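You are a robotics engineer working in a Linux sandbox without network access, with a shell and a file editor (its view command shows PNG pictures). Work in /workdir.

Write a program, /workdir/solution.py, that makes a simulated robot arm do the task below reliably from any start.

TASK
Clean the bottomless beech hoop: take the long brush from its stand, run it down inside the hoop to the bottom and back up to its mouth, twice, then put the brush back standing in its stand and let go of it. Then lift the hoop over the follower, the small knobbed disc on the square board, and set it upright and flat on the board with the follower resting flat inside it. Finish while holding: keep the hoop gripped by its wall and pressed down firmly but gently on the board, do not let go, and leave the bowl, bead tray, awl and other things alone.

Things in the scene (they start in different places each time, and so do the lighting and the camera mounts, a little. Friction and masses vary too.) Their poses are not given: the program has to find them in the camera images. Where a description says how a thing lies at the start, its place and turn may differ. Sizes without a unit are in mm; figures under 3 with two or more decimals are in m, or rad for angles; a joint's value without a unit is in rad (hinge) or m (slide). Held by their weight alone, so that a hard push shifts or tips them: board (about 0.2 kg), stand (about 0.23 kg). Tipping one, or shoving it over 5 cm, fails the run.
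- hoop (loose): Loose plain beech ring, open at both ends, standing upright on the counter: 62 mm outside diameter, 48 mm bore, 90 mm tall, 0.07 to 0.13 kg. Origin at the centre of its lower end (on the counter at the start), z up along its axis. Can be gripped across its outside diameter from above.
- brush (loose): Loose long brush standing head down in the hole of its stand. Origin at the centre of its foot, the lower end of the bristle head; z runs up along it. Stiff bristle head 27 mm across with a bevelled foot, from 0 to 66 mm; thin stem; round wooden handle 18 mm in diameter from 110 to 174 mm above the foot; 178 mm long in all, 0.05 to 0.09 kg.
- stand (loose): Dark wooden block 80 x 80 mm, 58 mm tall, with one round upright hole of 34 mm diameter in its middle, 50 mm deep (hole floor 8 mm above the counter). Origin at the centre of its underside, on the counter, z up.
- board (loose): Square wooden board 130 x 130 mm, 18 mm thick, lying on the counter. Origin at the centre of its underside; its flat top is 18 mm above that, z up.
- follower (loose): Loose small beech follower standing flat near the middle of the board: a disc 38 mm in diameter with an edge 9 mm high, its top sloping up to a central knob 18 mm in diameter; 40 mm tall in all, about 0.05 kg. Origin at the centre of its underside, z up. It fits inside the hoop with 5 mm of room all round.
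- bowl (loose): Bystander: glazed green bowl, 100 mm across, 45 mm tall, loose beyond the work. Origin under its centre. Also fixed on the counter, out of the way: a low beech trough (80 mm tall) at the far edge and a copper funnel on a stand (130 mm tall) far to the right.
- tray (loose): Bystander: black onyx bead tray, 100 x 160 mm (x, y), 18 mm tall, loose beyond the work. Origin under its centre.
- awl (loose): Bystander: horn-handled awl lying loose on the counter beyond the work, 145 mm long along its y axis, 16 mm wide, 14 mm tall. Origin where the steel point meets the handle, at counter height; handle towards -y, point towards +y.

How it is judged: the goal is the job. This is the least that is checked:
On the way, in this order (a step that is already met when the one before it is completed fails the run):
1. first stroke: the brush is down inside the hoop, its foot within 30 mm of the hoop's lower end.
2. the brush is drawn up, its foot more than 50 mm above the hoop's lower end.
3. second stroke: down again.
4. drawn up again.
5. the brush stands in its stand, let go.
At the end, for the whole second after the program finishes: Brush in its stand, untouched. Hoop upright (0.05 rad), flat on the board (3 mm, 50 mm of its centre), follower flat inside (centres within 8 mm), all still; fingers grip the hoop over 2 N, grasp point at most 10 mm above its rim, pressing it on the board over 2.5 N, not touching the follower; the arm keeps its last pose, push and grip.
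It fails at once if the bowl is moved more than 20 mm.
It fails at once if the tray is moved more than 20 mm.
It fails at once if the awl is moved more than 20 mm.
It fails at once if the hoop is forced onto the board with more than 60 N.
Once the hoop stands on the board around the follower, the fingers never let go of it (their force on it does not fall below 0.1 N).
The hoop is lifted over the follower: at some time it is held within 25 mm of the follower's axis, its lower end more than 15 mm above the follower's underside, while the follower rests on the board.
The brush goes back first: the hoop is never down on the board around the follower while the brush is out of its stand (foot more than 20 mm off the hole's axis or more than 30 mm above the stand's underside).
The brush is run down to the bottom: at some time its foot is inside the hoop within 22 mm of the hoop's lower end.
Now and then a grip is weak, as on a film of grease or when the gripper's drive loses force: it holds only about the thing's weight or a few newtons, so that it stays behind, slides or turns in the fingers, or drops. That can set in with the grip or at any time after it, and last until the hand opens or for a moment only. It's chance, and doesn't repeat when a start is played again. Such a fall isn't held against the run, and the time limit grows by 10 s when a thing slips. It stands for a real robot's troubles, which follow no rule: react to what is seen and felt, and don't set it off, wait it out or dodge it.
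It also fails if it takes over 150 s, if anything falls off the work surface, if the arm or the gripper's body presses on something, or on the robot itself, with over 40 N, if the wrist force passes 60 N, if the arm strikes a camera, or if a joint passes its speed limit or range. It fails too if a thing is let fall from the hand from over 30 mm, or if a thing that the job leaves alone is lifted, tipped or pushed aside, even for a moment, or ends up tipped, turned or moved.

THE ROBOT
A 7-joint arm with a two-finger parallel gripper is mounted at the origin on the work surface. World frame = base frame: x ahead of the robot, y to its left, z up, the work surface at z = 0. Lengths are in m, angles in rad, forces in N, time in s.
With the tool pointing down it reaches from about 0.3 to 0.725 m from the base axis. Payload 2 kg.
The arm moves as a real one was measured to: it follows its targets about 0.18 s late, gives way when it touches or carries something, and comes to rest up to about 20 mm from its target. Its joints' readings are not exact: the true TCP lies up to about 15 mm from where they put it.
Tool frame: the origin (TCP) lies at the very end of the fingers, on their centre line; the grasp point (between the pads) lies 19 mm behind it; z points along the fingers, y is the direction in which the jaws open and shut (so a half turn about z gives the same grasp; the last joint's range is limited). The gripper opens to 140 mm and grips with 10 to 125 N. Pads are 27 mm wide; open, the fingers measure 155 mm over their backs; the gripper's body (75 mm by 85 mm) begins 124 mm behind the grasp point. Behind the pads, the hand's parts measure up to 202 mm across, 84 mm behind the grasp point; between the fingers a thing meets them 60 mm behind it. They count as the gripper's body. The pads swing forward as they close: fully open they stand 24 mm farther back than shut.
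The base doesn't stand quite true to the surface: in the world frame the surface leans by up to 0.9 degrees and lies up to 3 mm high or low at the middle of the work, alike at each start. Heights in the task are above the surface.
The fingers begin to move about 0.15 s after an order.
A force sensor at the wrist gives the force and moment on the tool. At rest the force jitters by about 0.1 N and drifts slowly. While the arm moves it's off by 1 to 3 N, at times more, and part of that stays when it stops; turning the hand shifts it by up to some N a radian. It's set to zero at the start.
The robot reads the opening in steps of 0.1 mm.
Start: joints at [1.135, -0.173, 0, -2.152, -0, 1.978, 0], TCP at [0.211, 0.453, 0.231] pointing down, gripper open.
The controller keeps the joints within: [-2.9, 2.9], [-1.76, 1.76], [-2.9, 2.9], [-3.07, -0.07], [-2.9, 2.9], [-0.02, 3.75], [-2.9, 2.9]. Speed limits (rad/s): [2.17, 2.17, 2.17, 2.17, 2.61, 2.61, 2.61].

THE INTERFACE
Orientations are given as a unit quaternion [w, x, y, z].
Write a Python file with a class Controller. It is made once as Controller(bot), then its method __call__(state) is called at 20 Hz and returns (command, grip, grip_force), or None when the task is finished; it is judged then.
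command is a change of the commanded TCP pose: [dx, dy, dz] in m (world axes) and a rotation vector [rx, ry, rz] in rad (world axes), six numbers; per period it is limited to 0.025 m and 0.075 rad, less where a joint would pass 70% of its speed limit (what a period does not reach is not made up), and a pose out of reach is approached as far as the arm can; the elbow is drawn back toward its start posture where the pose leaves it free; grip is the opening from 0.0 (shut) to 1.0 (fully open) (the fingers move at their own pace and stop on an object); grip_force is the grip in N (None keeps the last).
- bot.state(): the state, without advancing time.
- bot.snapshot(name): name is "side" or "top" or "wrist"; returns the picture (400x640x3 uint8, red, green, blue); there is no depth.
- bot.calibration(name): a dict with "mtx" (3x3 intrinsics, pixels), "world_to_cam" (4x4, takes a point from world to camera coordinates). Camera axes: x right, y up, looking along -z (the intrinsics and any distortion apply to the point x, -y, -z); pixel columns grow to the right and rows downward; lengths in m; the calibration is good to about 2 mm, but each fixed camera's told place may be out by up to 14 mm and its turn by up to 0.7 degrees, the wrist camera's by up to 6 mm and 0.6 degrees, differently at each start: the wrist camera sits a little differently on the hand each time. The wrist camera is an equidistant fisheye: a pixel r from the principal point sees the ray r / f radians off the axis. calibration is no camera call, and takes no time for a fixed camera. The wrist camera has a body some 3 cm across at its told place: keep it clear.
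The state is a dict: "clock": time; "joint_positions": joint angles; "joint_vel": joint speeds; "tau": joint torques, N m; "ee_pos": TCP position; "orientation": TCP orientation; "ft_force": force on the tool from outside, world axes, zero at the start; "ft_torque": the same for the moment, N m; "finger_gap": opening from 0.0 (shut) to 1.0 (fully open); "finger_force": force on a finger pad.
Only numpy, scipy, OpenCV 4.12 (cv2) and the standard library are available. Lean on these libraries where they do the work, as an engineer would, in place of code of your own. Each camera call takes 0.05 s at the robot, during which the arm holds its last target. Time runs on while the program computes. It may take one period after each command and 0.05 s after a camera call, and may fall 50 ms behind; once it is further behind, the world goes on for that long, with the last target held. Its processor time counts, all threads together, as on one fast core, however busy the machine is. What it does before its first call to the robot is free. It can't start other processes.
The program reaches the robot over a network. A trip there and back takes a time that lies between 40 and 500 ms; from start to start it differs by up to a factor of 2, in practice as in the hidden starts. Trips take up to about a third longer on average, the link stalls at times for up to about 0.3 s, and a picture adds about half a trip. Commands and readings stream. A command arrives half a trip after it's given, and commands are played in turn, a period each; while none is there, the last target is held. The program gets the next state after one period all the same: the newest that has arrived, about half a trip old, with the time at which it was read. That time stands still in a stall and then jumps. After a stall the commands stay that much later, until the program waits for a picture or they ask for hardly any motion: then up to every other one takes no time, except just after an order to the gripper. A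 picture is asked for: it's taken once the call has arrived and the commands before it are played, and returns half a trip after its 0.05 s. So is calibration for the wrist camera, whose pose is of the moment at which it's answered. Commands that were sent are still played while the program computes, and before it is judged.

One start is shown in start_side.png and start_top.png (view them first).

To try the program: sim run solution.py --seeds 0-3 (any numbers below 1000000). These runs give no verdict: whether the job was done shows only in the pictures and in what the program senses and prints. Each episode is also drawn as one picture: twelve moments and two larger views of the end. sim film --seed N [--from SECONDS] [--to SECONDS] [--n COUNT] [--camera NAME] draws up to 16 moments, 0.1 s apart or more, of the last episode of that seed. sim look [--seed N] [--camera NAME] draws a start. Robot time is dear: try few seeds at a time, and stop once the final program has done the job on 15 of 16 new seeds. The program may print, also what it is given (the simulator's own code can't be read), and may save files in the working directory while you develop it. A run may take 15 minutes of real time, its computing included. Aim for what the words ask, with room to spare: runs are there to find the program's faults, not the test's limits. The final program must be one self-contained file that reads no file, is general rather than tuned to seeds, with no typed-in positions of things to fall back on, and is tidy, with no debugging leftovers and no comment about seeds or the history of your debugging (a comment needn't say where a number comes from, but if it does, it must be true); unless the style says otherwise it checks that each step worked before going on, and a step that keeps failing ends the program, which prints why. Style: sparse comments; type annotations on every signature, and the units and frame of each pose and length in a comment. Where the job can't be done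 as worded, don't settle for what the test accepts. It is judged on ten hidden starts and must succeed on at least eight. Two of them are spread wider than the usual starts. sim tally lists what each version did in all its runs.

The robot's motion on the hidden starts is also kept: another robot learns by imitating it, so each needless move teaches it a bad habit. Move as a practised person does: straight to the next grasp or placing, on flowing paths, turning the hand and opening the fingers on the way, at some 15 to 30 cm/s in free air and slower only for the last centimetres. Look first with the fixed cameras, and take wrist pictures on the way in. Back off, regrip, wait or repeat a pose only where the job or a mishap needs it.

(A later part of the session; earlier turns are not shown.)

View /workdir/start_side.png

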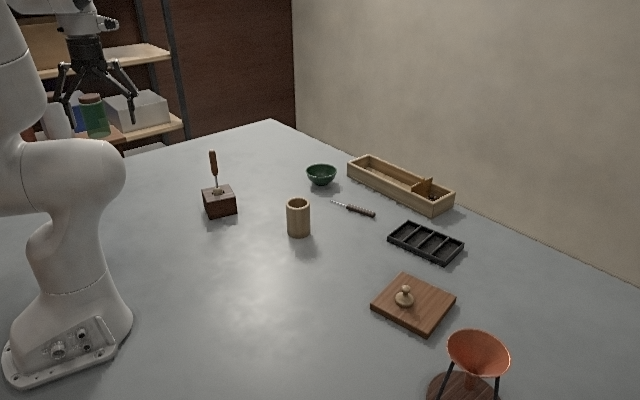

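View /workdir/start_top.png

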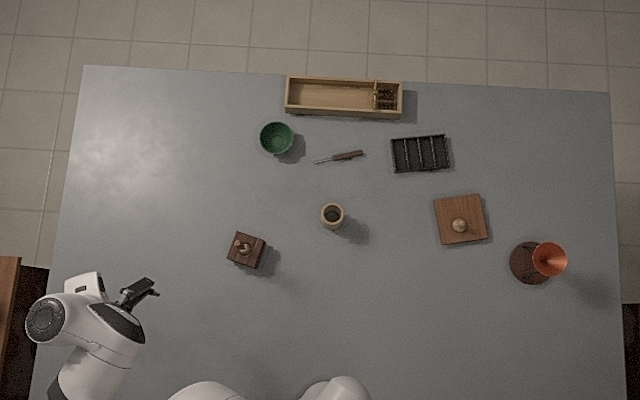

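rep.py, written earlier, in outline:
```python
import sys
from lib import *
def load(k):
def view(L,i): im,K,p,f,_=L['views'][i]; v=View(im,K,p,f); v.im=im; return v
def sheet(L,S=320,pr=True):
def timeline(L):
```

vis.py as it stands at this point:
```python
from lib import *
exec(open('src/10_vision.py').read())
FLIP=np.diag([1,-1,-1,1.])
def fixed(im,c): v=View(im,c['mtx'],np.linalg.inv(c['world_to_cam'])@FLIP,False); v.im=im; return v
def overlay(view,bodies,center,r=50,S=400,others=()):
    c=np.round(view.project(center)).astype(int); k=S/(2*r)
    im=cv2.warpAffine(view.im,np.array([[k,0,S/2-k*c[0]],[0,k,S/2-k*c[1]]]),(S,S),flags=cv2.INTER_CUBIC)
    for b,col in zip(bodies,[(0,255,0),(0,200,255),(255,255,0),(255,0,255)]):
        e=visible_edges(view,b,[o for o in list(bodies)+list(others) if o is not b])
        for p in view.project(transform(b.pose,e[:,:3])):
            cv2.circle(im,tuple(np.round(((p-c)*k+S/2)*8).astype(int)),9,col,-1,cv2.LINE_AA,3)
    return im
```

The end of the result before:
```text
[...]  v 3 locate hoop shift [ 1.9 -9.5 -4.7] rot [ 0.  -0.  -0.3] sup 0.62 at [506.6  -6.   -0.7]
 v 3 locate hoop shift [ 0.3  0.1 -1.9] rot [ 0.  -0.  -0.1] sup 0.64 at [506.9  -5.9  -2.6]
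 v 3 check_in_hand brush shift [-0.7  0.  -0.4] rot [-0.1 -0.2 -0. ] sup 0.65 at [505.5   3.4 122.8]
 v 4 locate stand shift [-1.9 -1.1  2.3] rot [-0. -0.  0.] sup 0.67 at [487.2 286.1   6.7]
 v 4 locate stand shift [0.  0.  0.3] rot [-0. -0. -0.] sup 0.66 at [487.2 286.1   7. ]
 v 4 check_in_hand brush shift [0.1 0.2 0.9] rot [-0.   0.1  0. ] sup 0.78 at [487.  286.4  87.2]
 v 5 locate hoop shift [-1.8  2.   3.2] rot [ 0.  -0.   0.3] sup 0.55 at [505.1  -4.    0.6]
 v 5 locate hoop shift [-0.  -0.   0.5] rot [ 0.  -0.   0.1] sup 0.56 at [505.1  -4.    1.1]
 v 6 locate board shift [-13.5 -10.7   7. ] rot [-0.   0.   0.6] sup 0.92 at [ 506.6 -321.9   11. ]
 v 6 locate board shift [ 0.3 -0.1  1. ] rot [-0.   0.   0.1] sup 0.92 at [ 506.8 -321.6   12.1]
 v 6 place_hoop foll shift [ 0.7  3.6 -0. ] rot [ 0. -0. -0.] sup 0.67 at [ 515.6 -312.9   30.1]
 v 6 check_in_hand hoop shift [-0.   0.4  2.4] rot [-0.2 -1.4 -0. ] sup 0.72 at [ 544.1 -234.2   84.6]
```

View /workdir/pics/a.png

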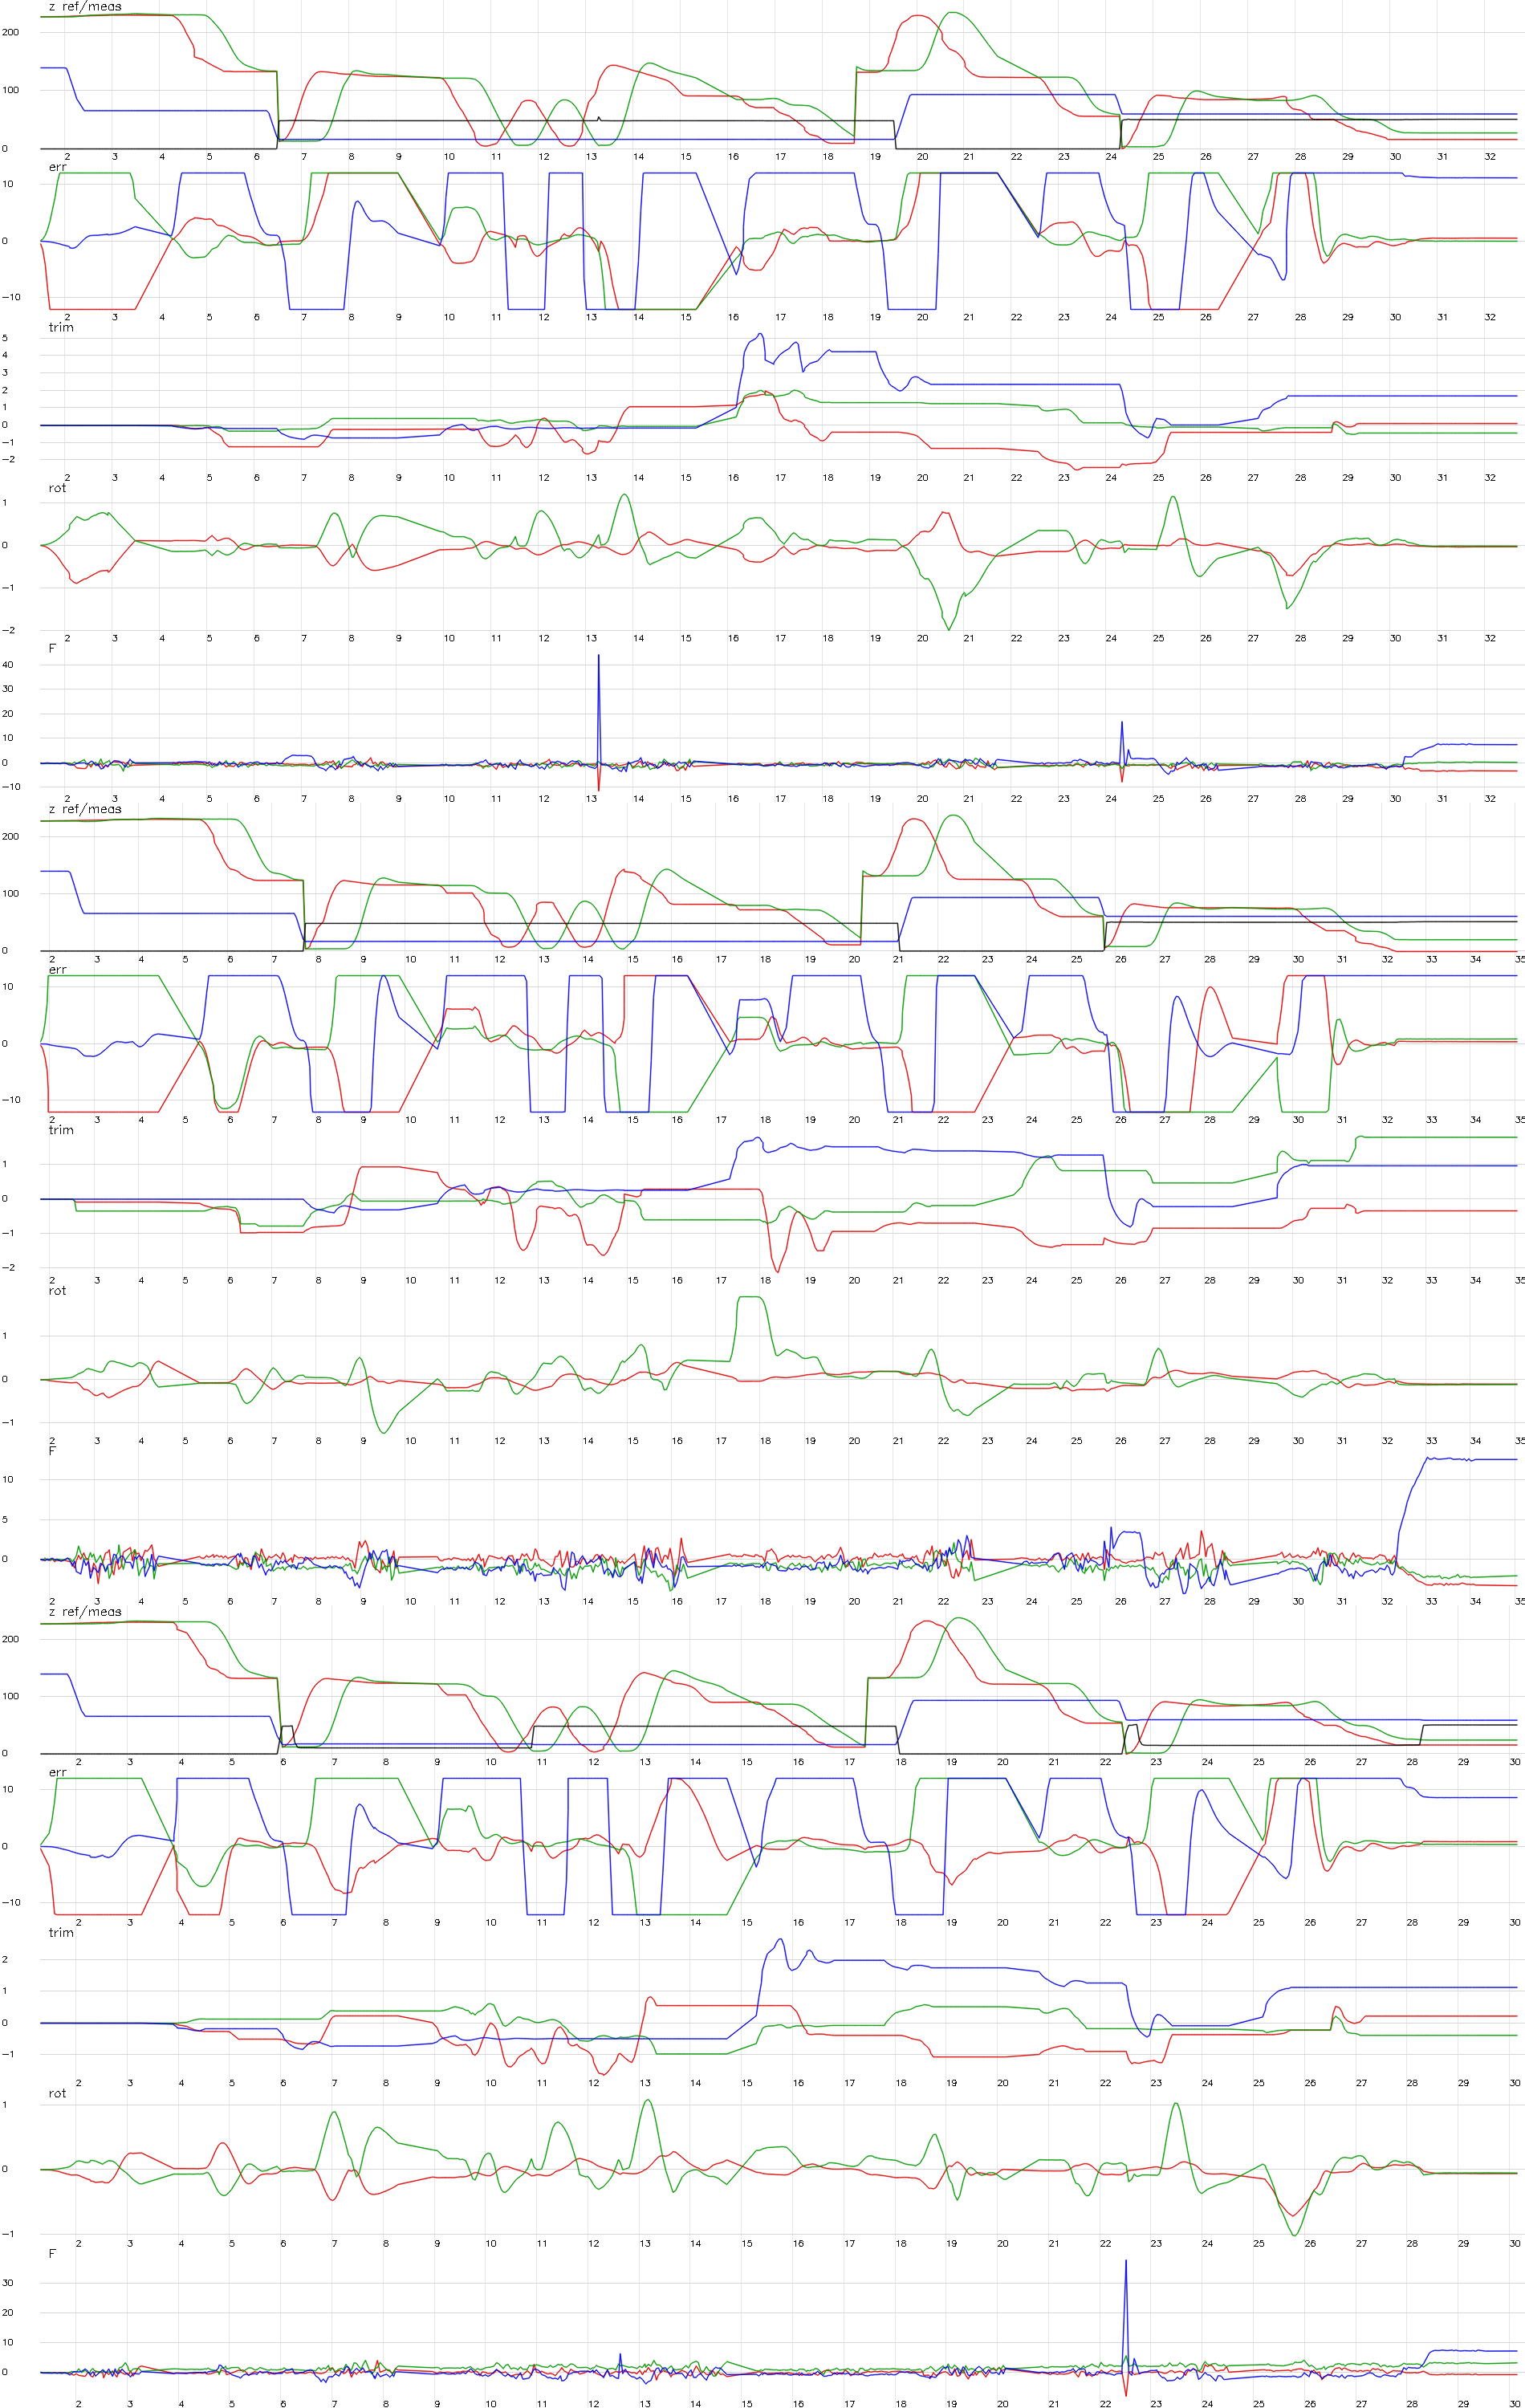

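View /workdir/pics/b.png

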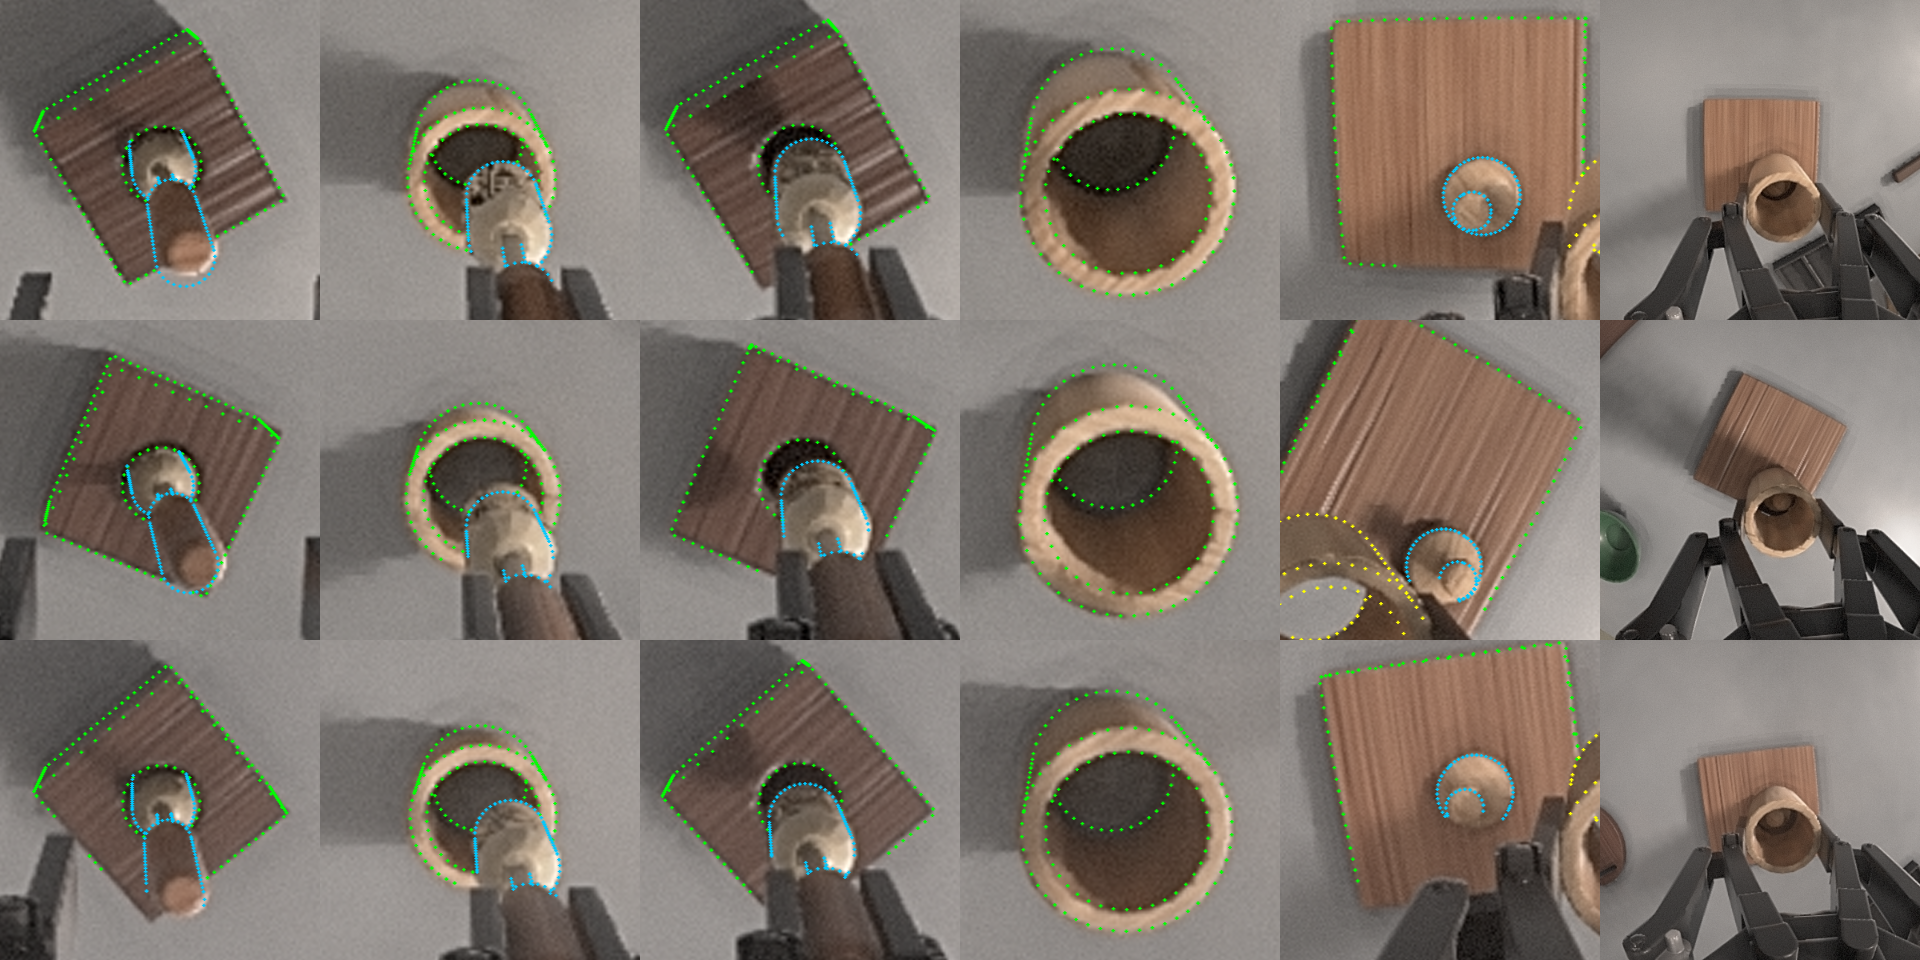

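```bash
cd /workdir; cat > t9.py <<'E'
from rep import *
ims=[]
for k,i in (('-2',2),('-2',4),('-1',2),('-3',3),('-3',5),('-2',5)):
    L=load(k);v=view(L,i);f=[f for f in L['fits'] if f[0]==i and f[1] in('stand','hoop')][-1]
    v.im=np.clip(v.im*1.5,0,255).astype(np.uint8)
    ims.append(overlay(v,[Body(sh(f[1]),f[6])],transform(f[6],np.array([0,0,.06])),50,650,[Body(sh(n),p) for n,p in f[3]]))
save('b.png',grid(ims,3))
for k in ('-3','-2','-1'):
    L=load(k);l=L['log'][-1];print(transform(pose(l['st']),l['wp']),L['things']['foll'][:3,3])
E
python3 t9.py
```

View /workdir/pics/b.png

```text
[ 0.6253 -0.2712  0.0274] [ 0.6248 -0.2712  0.0307]
[0.5844 0.3538 0.0198] [0.584  0.353  0.0136]
[ 0.5165 -0.3126  0.0243] [ 0.5156 -0.3129  0.0301]
```

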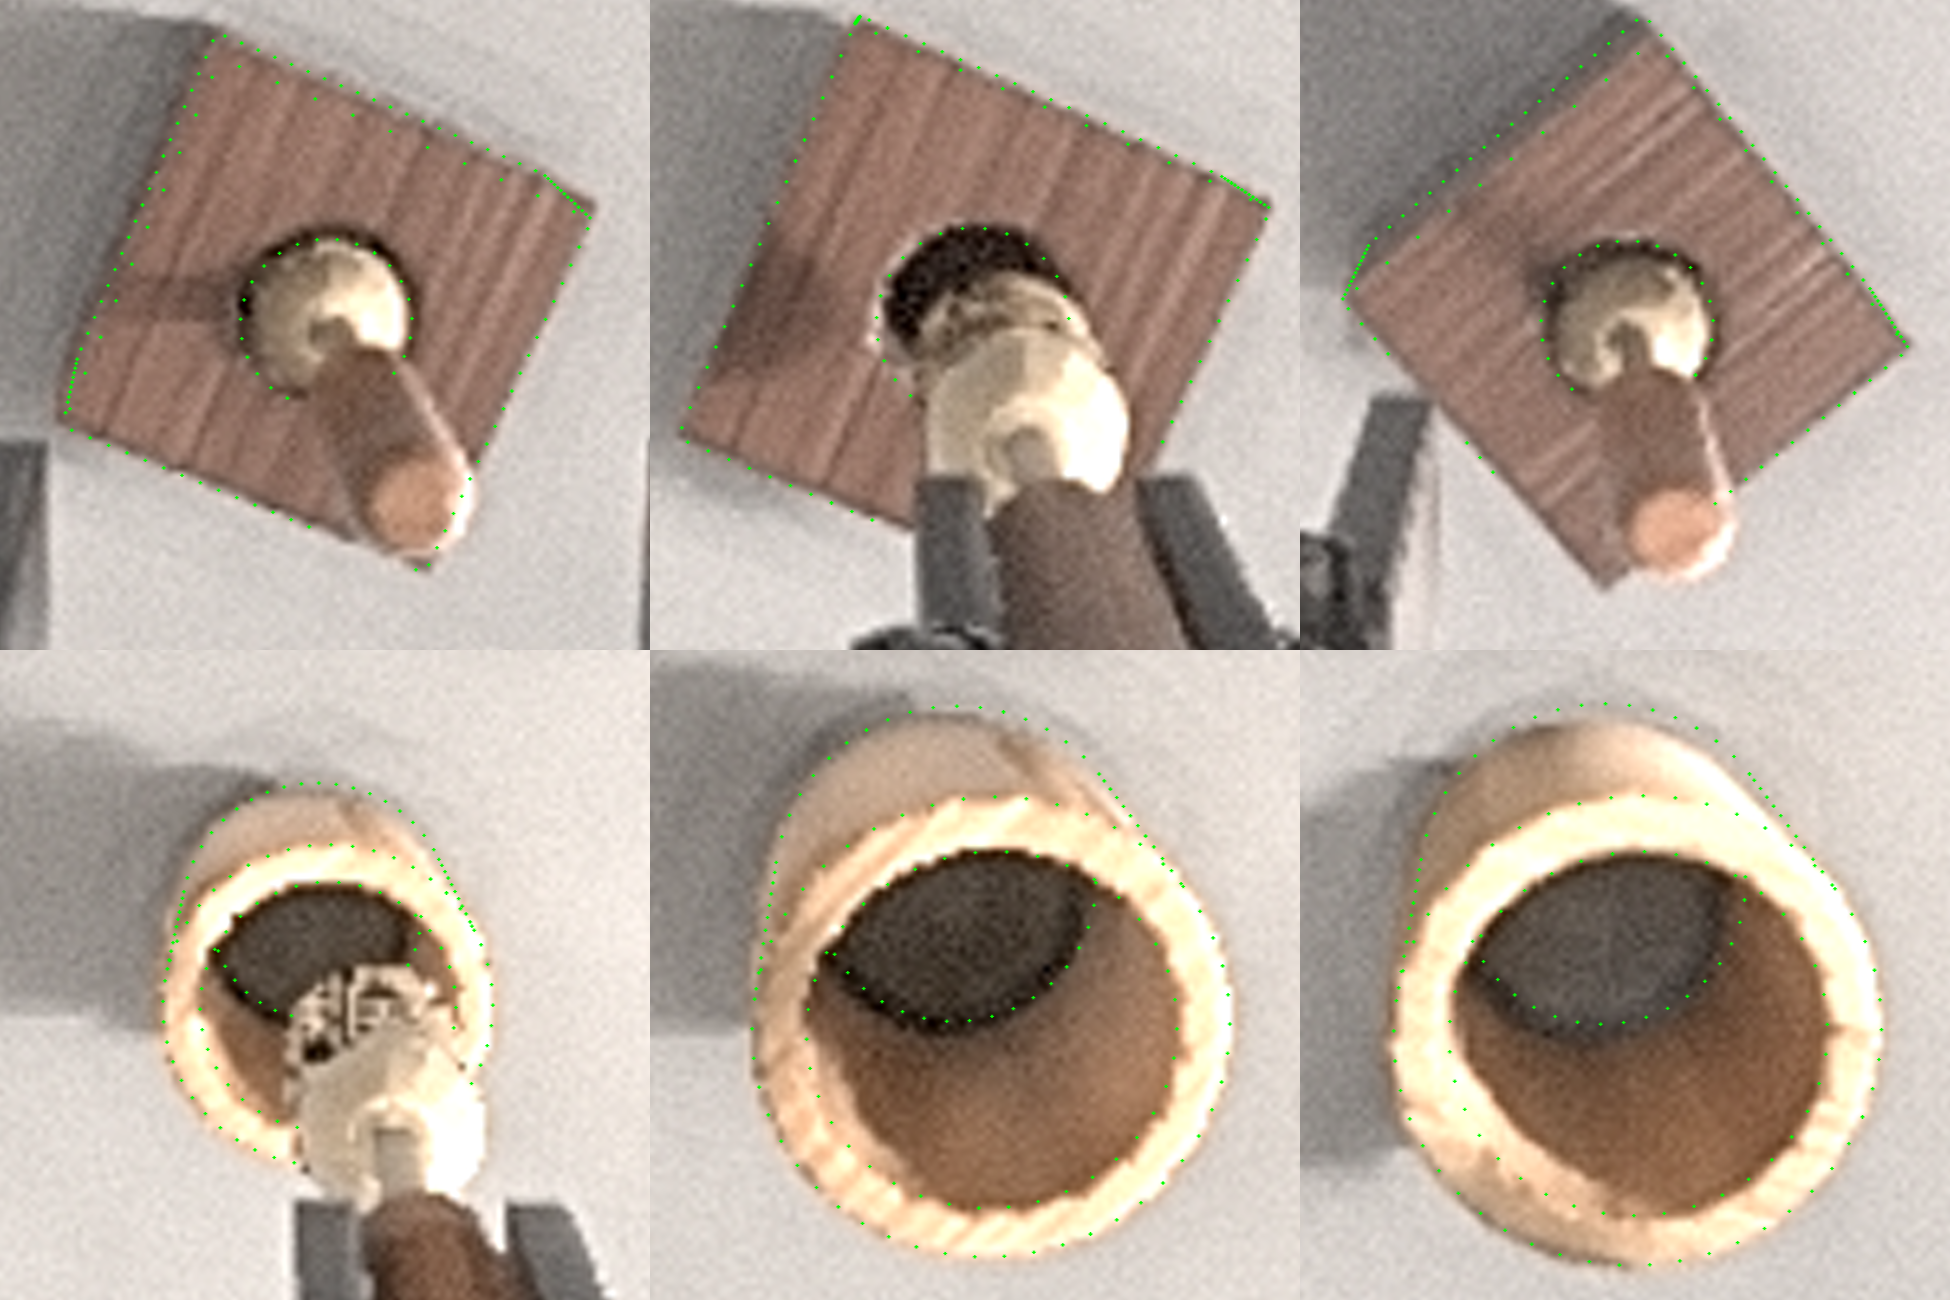

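```bash
cd /workdir; cat > t10.py <<'E'
from rep import *
def multi(v,shape,p0,oth,sp,zs=(-.01,0,.01)):
    ray=p0[:3,3]+shape.height*UP-v.pose[:3,3];ray/=ray[2];o=[]
    for dz in zs:
        f=Fit(make_pose(ray*dz)@p0,0)
        for _ in range(2): f=fit(v,Body(shape,f.pose),oth,sp)
        o.append(f)
    return o
for k in sys.argv[1:]:
    L=load(k);print(k)
    for i in range(2,len(L['views'])):
        fs=[f for f in L['fits'] if f[0]==i and f[8]=='locate']
        if not fs: continue
        f=fs[-1];v=view(L,i);S=sh(f[1])
        for r in multi(v,S,f[6],[Body(sh(n),p) for n,p in f[3]],(.01,.01,.01,.02,.02,.1)):
            print(i,f[1],np.round(transform(r.pose,S.height*UP)*1e3-S.height*1e3*UP,1),np.round(np.degrees(r.pose[:2,2]),1),round(r.support,2))
E
python3 t10.py -3 -2 -1
```

```text
-3
2 stand [536.4 373.5   5.1] [-1.1 -0.3] 0.66
2 stand [536.4 373.4   5.3] [-1.1 -0.3] 0.66
2 stand [536.4 373.5   5.3] [-1.1 -0.2] 0.66
3 hoop [482.7  21.5  -2.9] [-1.   1.4] 0.84
3 hoop [482.6  21.5  -2.7] [-1.1  1.3] 0.84
3 hoop [482.4  21.5  -1.5] [-1.2  1.4] 0.83
4 stand [539.7 369.9   4.3] [-1.4 -0.1] 0.73
4 stand [539.7 369.9   4.3] [-1.4 -0. ] 0.71
4 stand [539.7 369.9   4.4] [-1.3 -0.1] 0.74
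5 hoop [480.   22.6   4.1] [-1.6  0.9] 0.72
5 hoop [480.   22.6   4.1] [-1.6  0.9] 0.72
5 hoop [480.   22.6   4.1] [-1.5  0.9] 0.74
6 board [ 597.2 -274.9   12. ] [-0.4  0.7] 0.95
6 board [ 597.2 -274.9   12.1] [-0.4  0.6] 0.95
6 board [ 597.2 -274.9   12.2] [-0.4  0.6] 0.95
-2
2 stand [504.5  40.   -5.6] [0.3 0.3] 0.65
2 stand [501.5  38.8   2.2] [-0.8 -0.9] 0.64
2 stand [500.5  38.3   4.6] [-1.7 -1.3] 0.72
3 hoop [ 563.  -190.     1.1] [-1.7  0.9] 0.74
3 hoop [ 562.9 -190.     1.8] [-1.7  0.9] 0.75
3 hoop [ 562.8 -190.     2.9] [-1.8  0.8] 0.73
4 stand [499.3  34.9   7.6] [-1.6 -0.2] 0.94
4 stand [499.3  34.9   7.6] [-1.6 -0.2] 0.94
4 stand [499.2  34.9   7.7] [-1.6 -0.1] 0.94
5 hoop [ 562.4 -190.3    8.3] [-1.3  2.1] 0.79
5 hoop [ 562.4 -190.3    8.5] [-1.3  2.1] 0.81
5 hoop [ 562.4 -190.3    8.6] [-1.2  2.2] 0.81
6 board [548.1 318.9  -5.2] [-0.9 -0.4] 0.93
6 board [548.2 318.9  -5. ] [-0.7 -0.4] 0.92
6 board [548.2 318.9  -4.7] [-0.7 -0.2] 0.91
-1
2 stand [485.  287.5   8.6] [-1.5  0.1] 0.68
2 stand [484.8 287.4   9.1] [-1.8  0.1] 0.66
2 stand [484.8 287.4   9.1] [-1.8  0.1] 0.67
3 hoop [507.   -6.   -3.8] [-1.2  0.2] 0.68
3 hoop [507.  -6.  -3.] [-1.3  0.3] 0.7
3 hoop [506.9  -6.   -3. ] [-1.3  0.3] 0.69
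4 stand [487.1 286.    8. ] [-0.3 -1.9] 0.76
4 stand [487.1 286.    8.1] [-0.3 -1.9] 0.76
4 stand [487.1 286.    8.1] [-0.3 -1.9] 0.76
5 hoop [505.   -3.9   0.4] [-1.3  0.8] 0.64
5 hoop [505.   -3.9   0.4] [-1.3  0.7] 0.65
5 hoop [503.8  -4.8   6.9] [-1.5  1.1] 0.67
6 board [ 506.5 -321.4   12. ] [-1.   0.7] 0.95
6 board [ 506.5 -321.4   12.1] [-1.   0.6] 0.92
6 board [ 506.5 -321.4   12. ] [-1.1  0.6] 0.92
```

```bash
cd /workdir; cat > t11.py <<'E'
from rep import *
from scipy.optimize import least_squares
from scipy.signal import lsim
P=[]
for k in sys.argv[1:]:
    L=load(k);g=L['log'];cuts=sorted({v[4] for v in L['views']})+[len(g)]
    for a,b in zip(cuts,cuts[1:]):
        s=g[a:b]
        if len(s)<30: continue
        t=np.array([l['st']['clock'] for l in s]);t-=t[0]
        cyl=lambda p:np.c_[np.hypot(p[:,0],p[:,1]),.55*np.arctan2(p[:,1],p[:,0]),p[:,2]]
        x=cyl(np.array([l['st']['ee_pos'] for l in s]));r=cyl(np.array([l['place'][:3]+l['trim'] for l in s]))
        out=[]
        for j in range(3):
            if np.ptp(r[:,j])<.06: out.append(None);continue
            tt=np.arange(0,t[-1]+1,.025)
            def f(p):
                u=np.interp(tt,np.arange(len(s))*.05+p[0],r[:,j]-r[0,j]);y=lsim(([1],[p[2],p[1],1]),u,tt)[1]
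                return (np.interp(t,tt,y)+r[0,j]-x[:,j])*1e3
            o=least_squares(f,[.6,.12,.01],bounds=([0,.01,1e-4],[2,1,.1]),loss='soft_l1',x_scale=[.1,.05,.005]);out.append((o.x,round(o.fun.std(),1)))
        print(out)
E
python3 t11.py -3 -2 -1
```

```text
[(array([0.5134, 0.2368, 0.0244]), np.float64(0.2)), (array([0.5048, 0.1867, 0.0147]), np.float64(0.4)), None]
[(array([0.6472, 0.183 , 0.0172]), np.float64(0.5)), (array([0.6319, 0.0983, 0.0116]), np.float64(0.3)), (array([0.6889, 0.0912, 0.0078]), np.float64(1.8))]
[(array([0.5455, 0.2235, 0.0212]), np.float64(0.7)), (array([0.5859, 0.1323, 0.0108]), np.float64(0.4)), (array([0.583 , 0.1467, 0.0152]), np.float64(2.8))]
[(array([0.745 , 0.1118, 0.0001]), np.float64(1.1)), (array([0.5803, 0.1691, 0.0197]), np.float64(0.6)), (array([0.6443, 0.1299, 0.0135]), np.float64(2.2))]
[(array([0.4801, 0.2735, 0.0307]), np.float64(1.3)), (array([0.6085, 0.0958, 0.0086]), np.float64(0.4)), (array([0.6004, 0.1293, 0.0161]), np.float64(2.7))]
[None, (array([0.6124, 0.1073, 0.0102]), np.float64(0.3)), (array([0.6723, 0.1068, 0.0119]), np.float64(4.4))]
[(array([0.6544, 0.2172, 0.0121]), np.float64(0.8)), (array([0.5591, 0.2163, 0.0185]), np.float64(1.2)), None]
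[(array([0.6334, 0.2514, 0.0433]), np.float64(1.4)), (array([0.7762, 0.0833, 0.0076]), np.float64(1.1)), (array([0.7646, 0.1122, 0.0119]), np.float64(4.5))]
[(array([0.825 , 0.2094, 0.0089]), np.float64(0.9)), (array([0.7602, 0.1478, 0.0183]), np.float64(0.6)), (array([0.725 , 0.1487, 0.0161]), np.float64(2.7))]
[(array([0.6626, 0.2847, 0.0296]), np.float64(0.9)), (array([0.7711, 0.1278, 0.0123]), np.float64(0.6)), (array([0.8024, 0.1151, 0.0129]), np.float64(1.6))]
[(array([0.8477, 0.1963, 0.0116]), np.float64(1.1)), (array([0.8452, 0.1235, 0.0122]), np.float64(0.5)), (array([0.9039, 0.1151, 0.0097]), np.float64(2.2))]
[None, None, (array([0.5934, 0.1585, 0.0143]), np.float64(8.9))]
[None, (array([0.4097, 0.2534, 0.0285]), np.float64(1.0)), None]
[(array([0.5876, 0.1394, 0.0001]), np.float64(0.9)), (array([0.5225, 0.0977, 0.0107]), np.float64(0.4)), (array([0.5793, 0.0844, 0.0082]), np.float64(1.0))]
[(array([0.2974, 0.2702, 0.1   ]), np.float64(0.8)), (array([0.4924, 0.1225, 0.0104]), np.float64(0.5)), (array([0.5227, 0.1153, 0.0109]), np.float64(1.4))]
[(array([0.575 , 0.1989, 0.0015]), np.float64(0.5)), (array([0.4945, 0.1452, 0.0149]), np.float64(0.6)), (array([0.5662, 0.1034, 0.0101]), np.float64(1.3))]
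[(array([0.2524, 0.3686, 0.1   ]), np.float64(0.8)), (array([0.5218, 0.094 , 0.0094]), np.float64(0.3)), (array([0.5391, 0.1148, 0.0108]), np.float64(1.1))]
[None, (array([0.4719, 0.084 , 0.0087]), np.float64(0.4)), (array([0.4622, 0.1104, 0.0119]), np.float64(3.7))]
```

```bash
cd /workdir; cat > t12.py <<'E'
from vis import *
D=stills();d=D[0]
M=np.linalg.inv(pose(d['s']))@np.linalg.inv(d['wrist_cal']['world_to_cam'])@FLIP;K=d['wrist_cal']['mtx']
CH=[]
for d in D:
    w=View(d['wrist'],K,M,True)
    f=fit(w,Body(Hand(.14),np.eye(4)),[],(.003,.003,.003,.003,.003,.005),.011)
    for _ in range(3): f=fit(w,Body(Hand(.14),f.pose),[],(.01,.01,.01,.05,.05,.05))
    C=np.linalg.inv(f.pose)@M
    CH.append(np.r_[(C[:3,3]-M[:3,3])*1e3,np.degrees(R.from_matrix(C[:3,:3]@M[:3,:3].T).as_rotvec()),f.support])
CH=np.array(CH);print(CH,CH.mean(0),CH.std(0))
from scipy.signal import lsim
for a,ker in [(.8,[1,1,1]),(.8,[1,2,3,2,1]),(.8,[1]*7),(.8,[1]*9),(.8,[3,5,5,4,3,2,2,1,1,1]),(1.2,[3,5,5,4,3,2,2,1,1,1]),(1.2,[4,4,4,3,3,2,2,1,1]),(1.2,[1]*9),(1.,[5,5,4,3,2,2,2,1,1]),(1.,[4,4,4,3,3,2,2,1,1,1])]:
  o=[]
  for tau,mu in((.11,.011),(.14,.016),(.09,.008)):
    t=np.arange(0,4,.05);v=np.clip(np.minimum(a*t,a*(.4/.28+.28/a-t)),0,.28);s=np.cumsum(v)*.05;n=np.nonzero(v)[0][-1]
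    u=np.convolve(s,np.array(ker)/sum(ker))[:len(t)];y=lsim(([1],[mu,tau,1]),u,t)[1]-s[-1];e=n+len(ker)-1
    o.append(np.round(y[e:e+7:2]*1e3,1))
  print(a,ker,t[e],*o)
E
python3 t12.py
```

```text
[[-2.3755 -6.0789 -0.052  -0.4244 -0.3182  0.2516  0.9596]
 [-3.6468  1.776   0.903   0.2    -0.1792  0.1349  1.    ]
 [-5.0409 -0.3614 -1.6575 -0.5244 -0.0576 -0.3123  1.    ]
 [ 0.8971 -0.9607 -5.422  -0.1496 -0.157   0.2828  1.    ]
 [-0.1842 -0.8406  1.6054 -0.1575 -0.1816  0.0545  1.    ]
 [ 3.3075  2.2024 -2.6105  0.0053  0.0703 -0.4736  1.    ]
 [-0.5959  0.7925  3.6461 -0.0859 -0.2492  0.21    0.9991]
 [-0.5211 -3.3582  0.5437 -0.3896 -0.2663  0.3039  1.    ]
 [-0.5743  0.368   0.649  -0.5909  0.0196  0.0034  0.89  ]
 [-1.5143 -3.3087  0.2933 -0.5368 -0.2854 -0.3637  1.    ]
 [-3.9814 -4.5904 -3.8447 -0.0803 -0.0553  0.1063  1.    ]
 [-5.2026 -0.1867 -2.9445 -0.7115 -0.101  -0.0973  1.    ]
 [-1.4987  0.8539  2.0766 -0.735   0.2266 -0.1317  0.92  ]
 [ 1.233  -1.0419  3.0879 -0.1359 -0.1356 -0.187   0.98  ]
 [ 1.6279 -7.1075  2.246  -0.3785 -0.7075 -0.0231  0.94  ]
 [-3.034   0.4536 -0.005  -0.2098 -0.092  -0.1047  0.89  ]] [-1.319  -1.3368 -0.0928 -0.3066 -0.1543 -0.0216  0.9737] [2.3728 2.6781 2.4832 0.2615 0.1976 0.228  0.0396]
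0.8 [1, 1, 1] 1.85 [1.5 4.6 3.3 1.1] [-1.2  5.   5.6  3.6] [ 2.1  3.4  1.5 -0.1]
0.8 [1, 2, 3, 2, 1] 1.9500000000000002 [3.3 4.1 2.2 0.3] [2.2 5.5 4.7 2.5] [ 3.   2.5  0.6 -0.4]
0.8 [1, 1, 1, 1, 1, 1, 1] 2.0500000000000003 [2.8 2.9 1.4 0.1] [2.7 4.5 3.5 1.7] [ 2.1  1.6  0.4 -0.3]
0.8 [1, 1, 1, 1, 1, 1, 1, 1, 1] 2.15 [2.3 2.1 1.  0. ] [2.7 3.7 2.6 1.1] [ 1.5  1.1  0.2 -0.2]
0.8 [3, 5, 5, 4, 3, 2, 2, 1, 1, 1] 2.2 [ 1.7  0.8  0.  -0.3] [3.3 2.4 1.1 0.1] [ 0.7  0.2 -0.1 -0.1]
1.2 [3, 5, 5, 4, 3, 2, 2, 1, 1, 1] 2.1 [ 2.3  1.1  0.1 -0.3] [4.  3.1 1.5 0.2] [ 1.   0.2 -0.2 -0.2]
1.2 [4, 4, 4, 3, 3, 2, 2, 1, 1] 2.0500000000000003 [ 3.   1.8  0.4 -0.3] [4.4 3.9 2.2 0.6] [ 1.7  0.6 -0.2 -0.3]
1.2 [1, 1, 1, 1, 1, 1, 1, 1, 1] 2.0500000000000003 [2.8 2.9 1.4 0.1] [2.8 4.4 3.4 1.6] [ 2.1  1.6  0.4 -0.3]
1.0 [5, 5, 4, 3, 2, 2, 2, 1, 1] 2.1 [ 2.4  1.2  0.1 -0.3] [4.  3.2 1.5 0.3] [ 1.1  0.3 -0.2 -0.2]
1.0 [4, 4, 4, 3, 3, 2, 2, 1, 1, 1] 2.15 [ 1.9  0.9  0.  -0.3] [3.6 2.7 1.2 0.1] [ 0.9  0.2 -0.1 -0.2]
```

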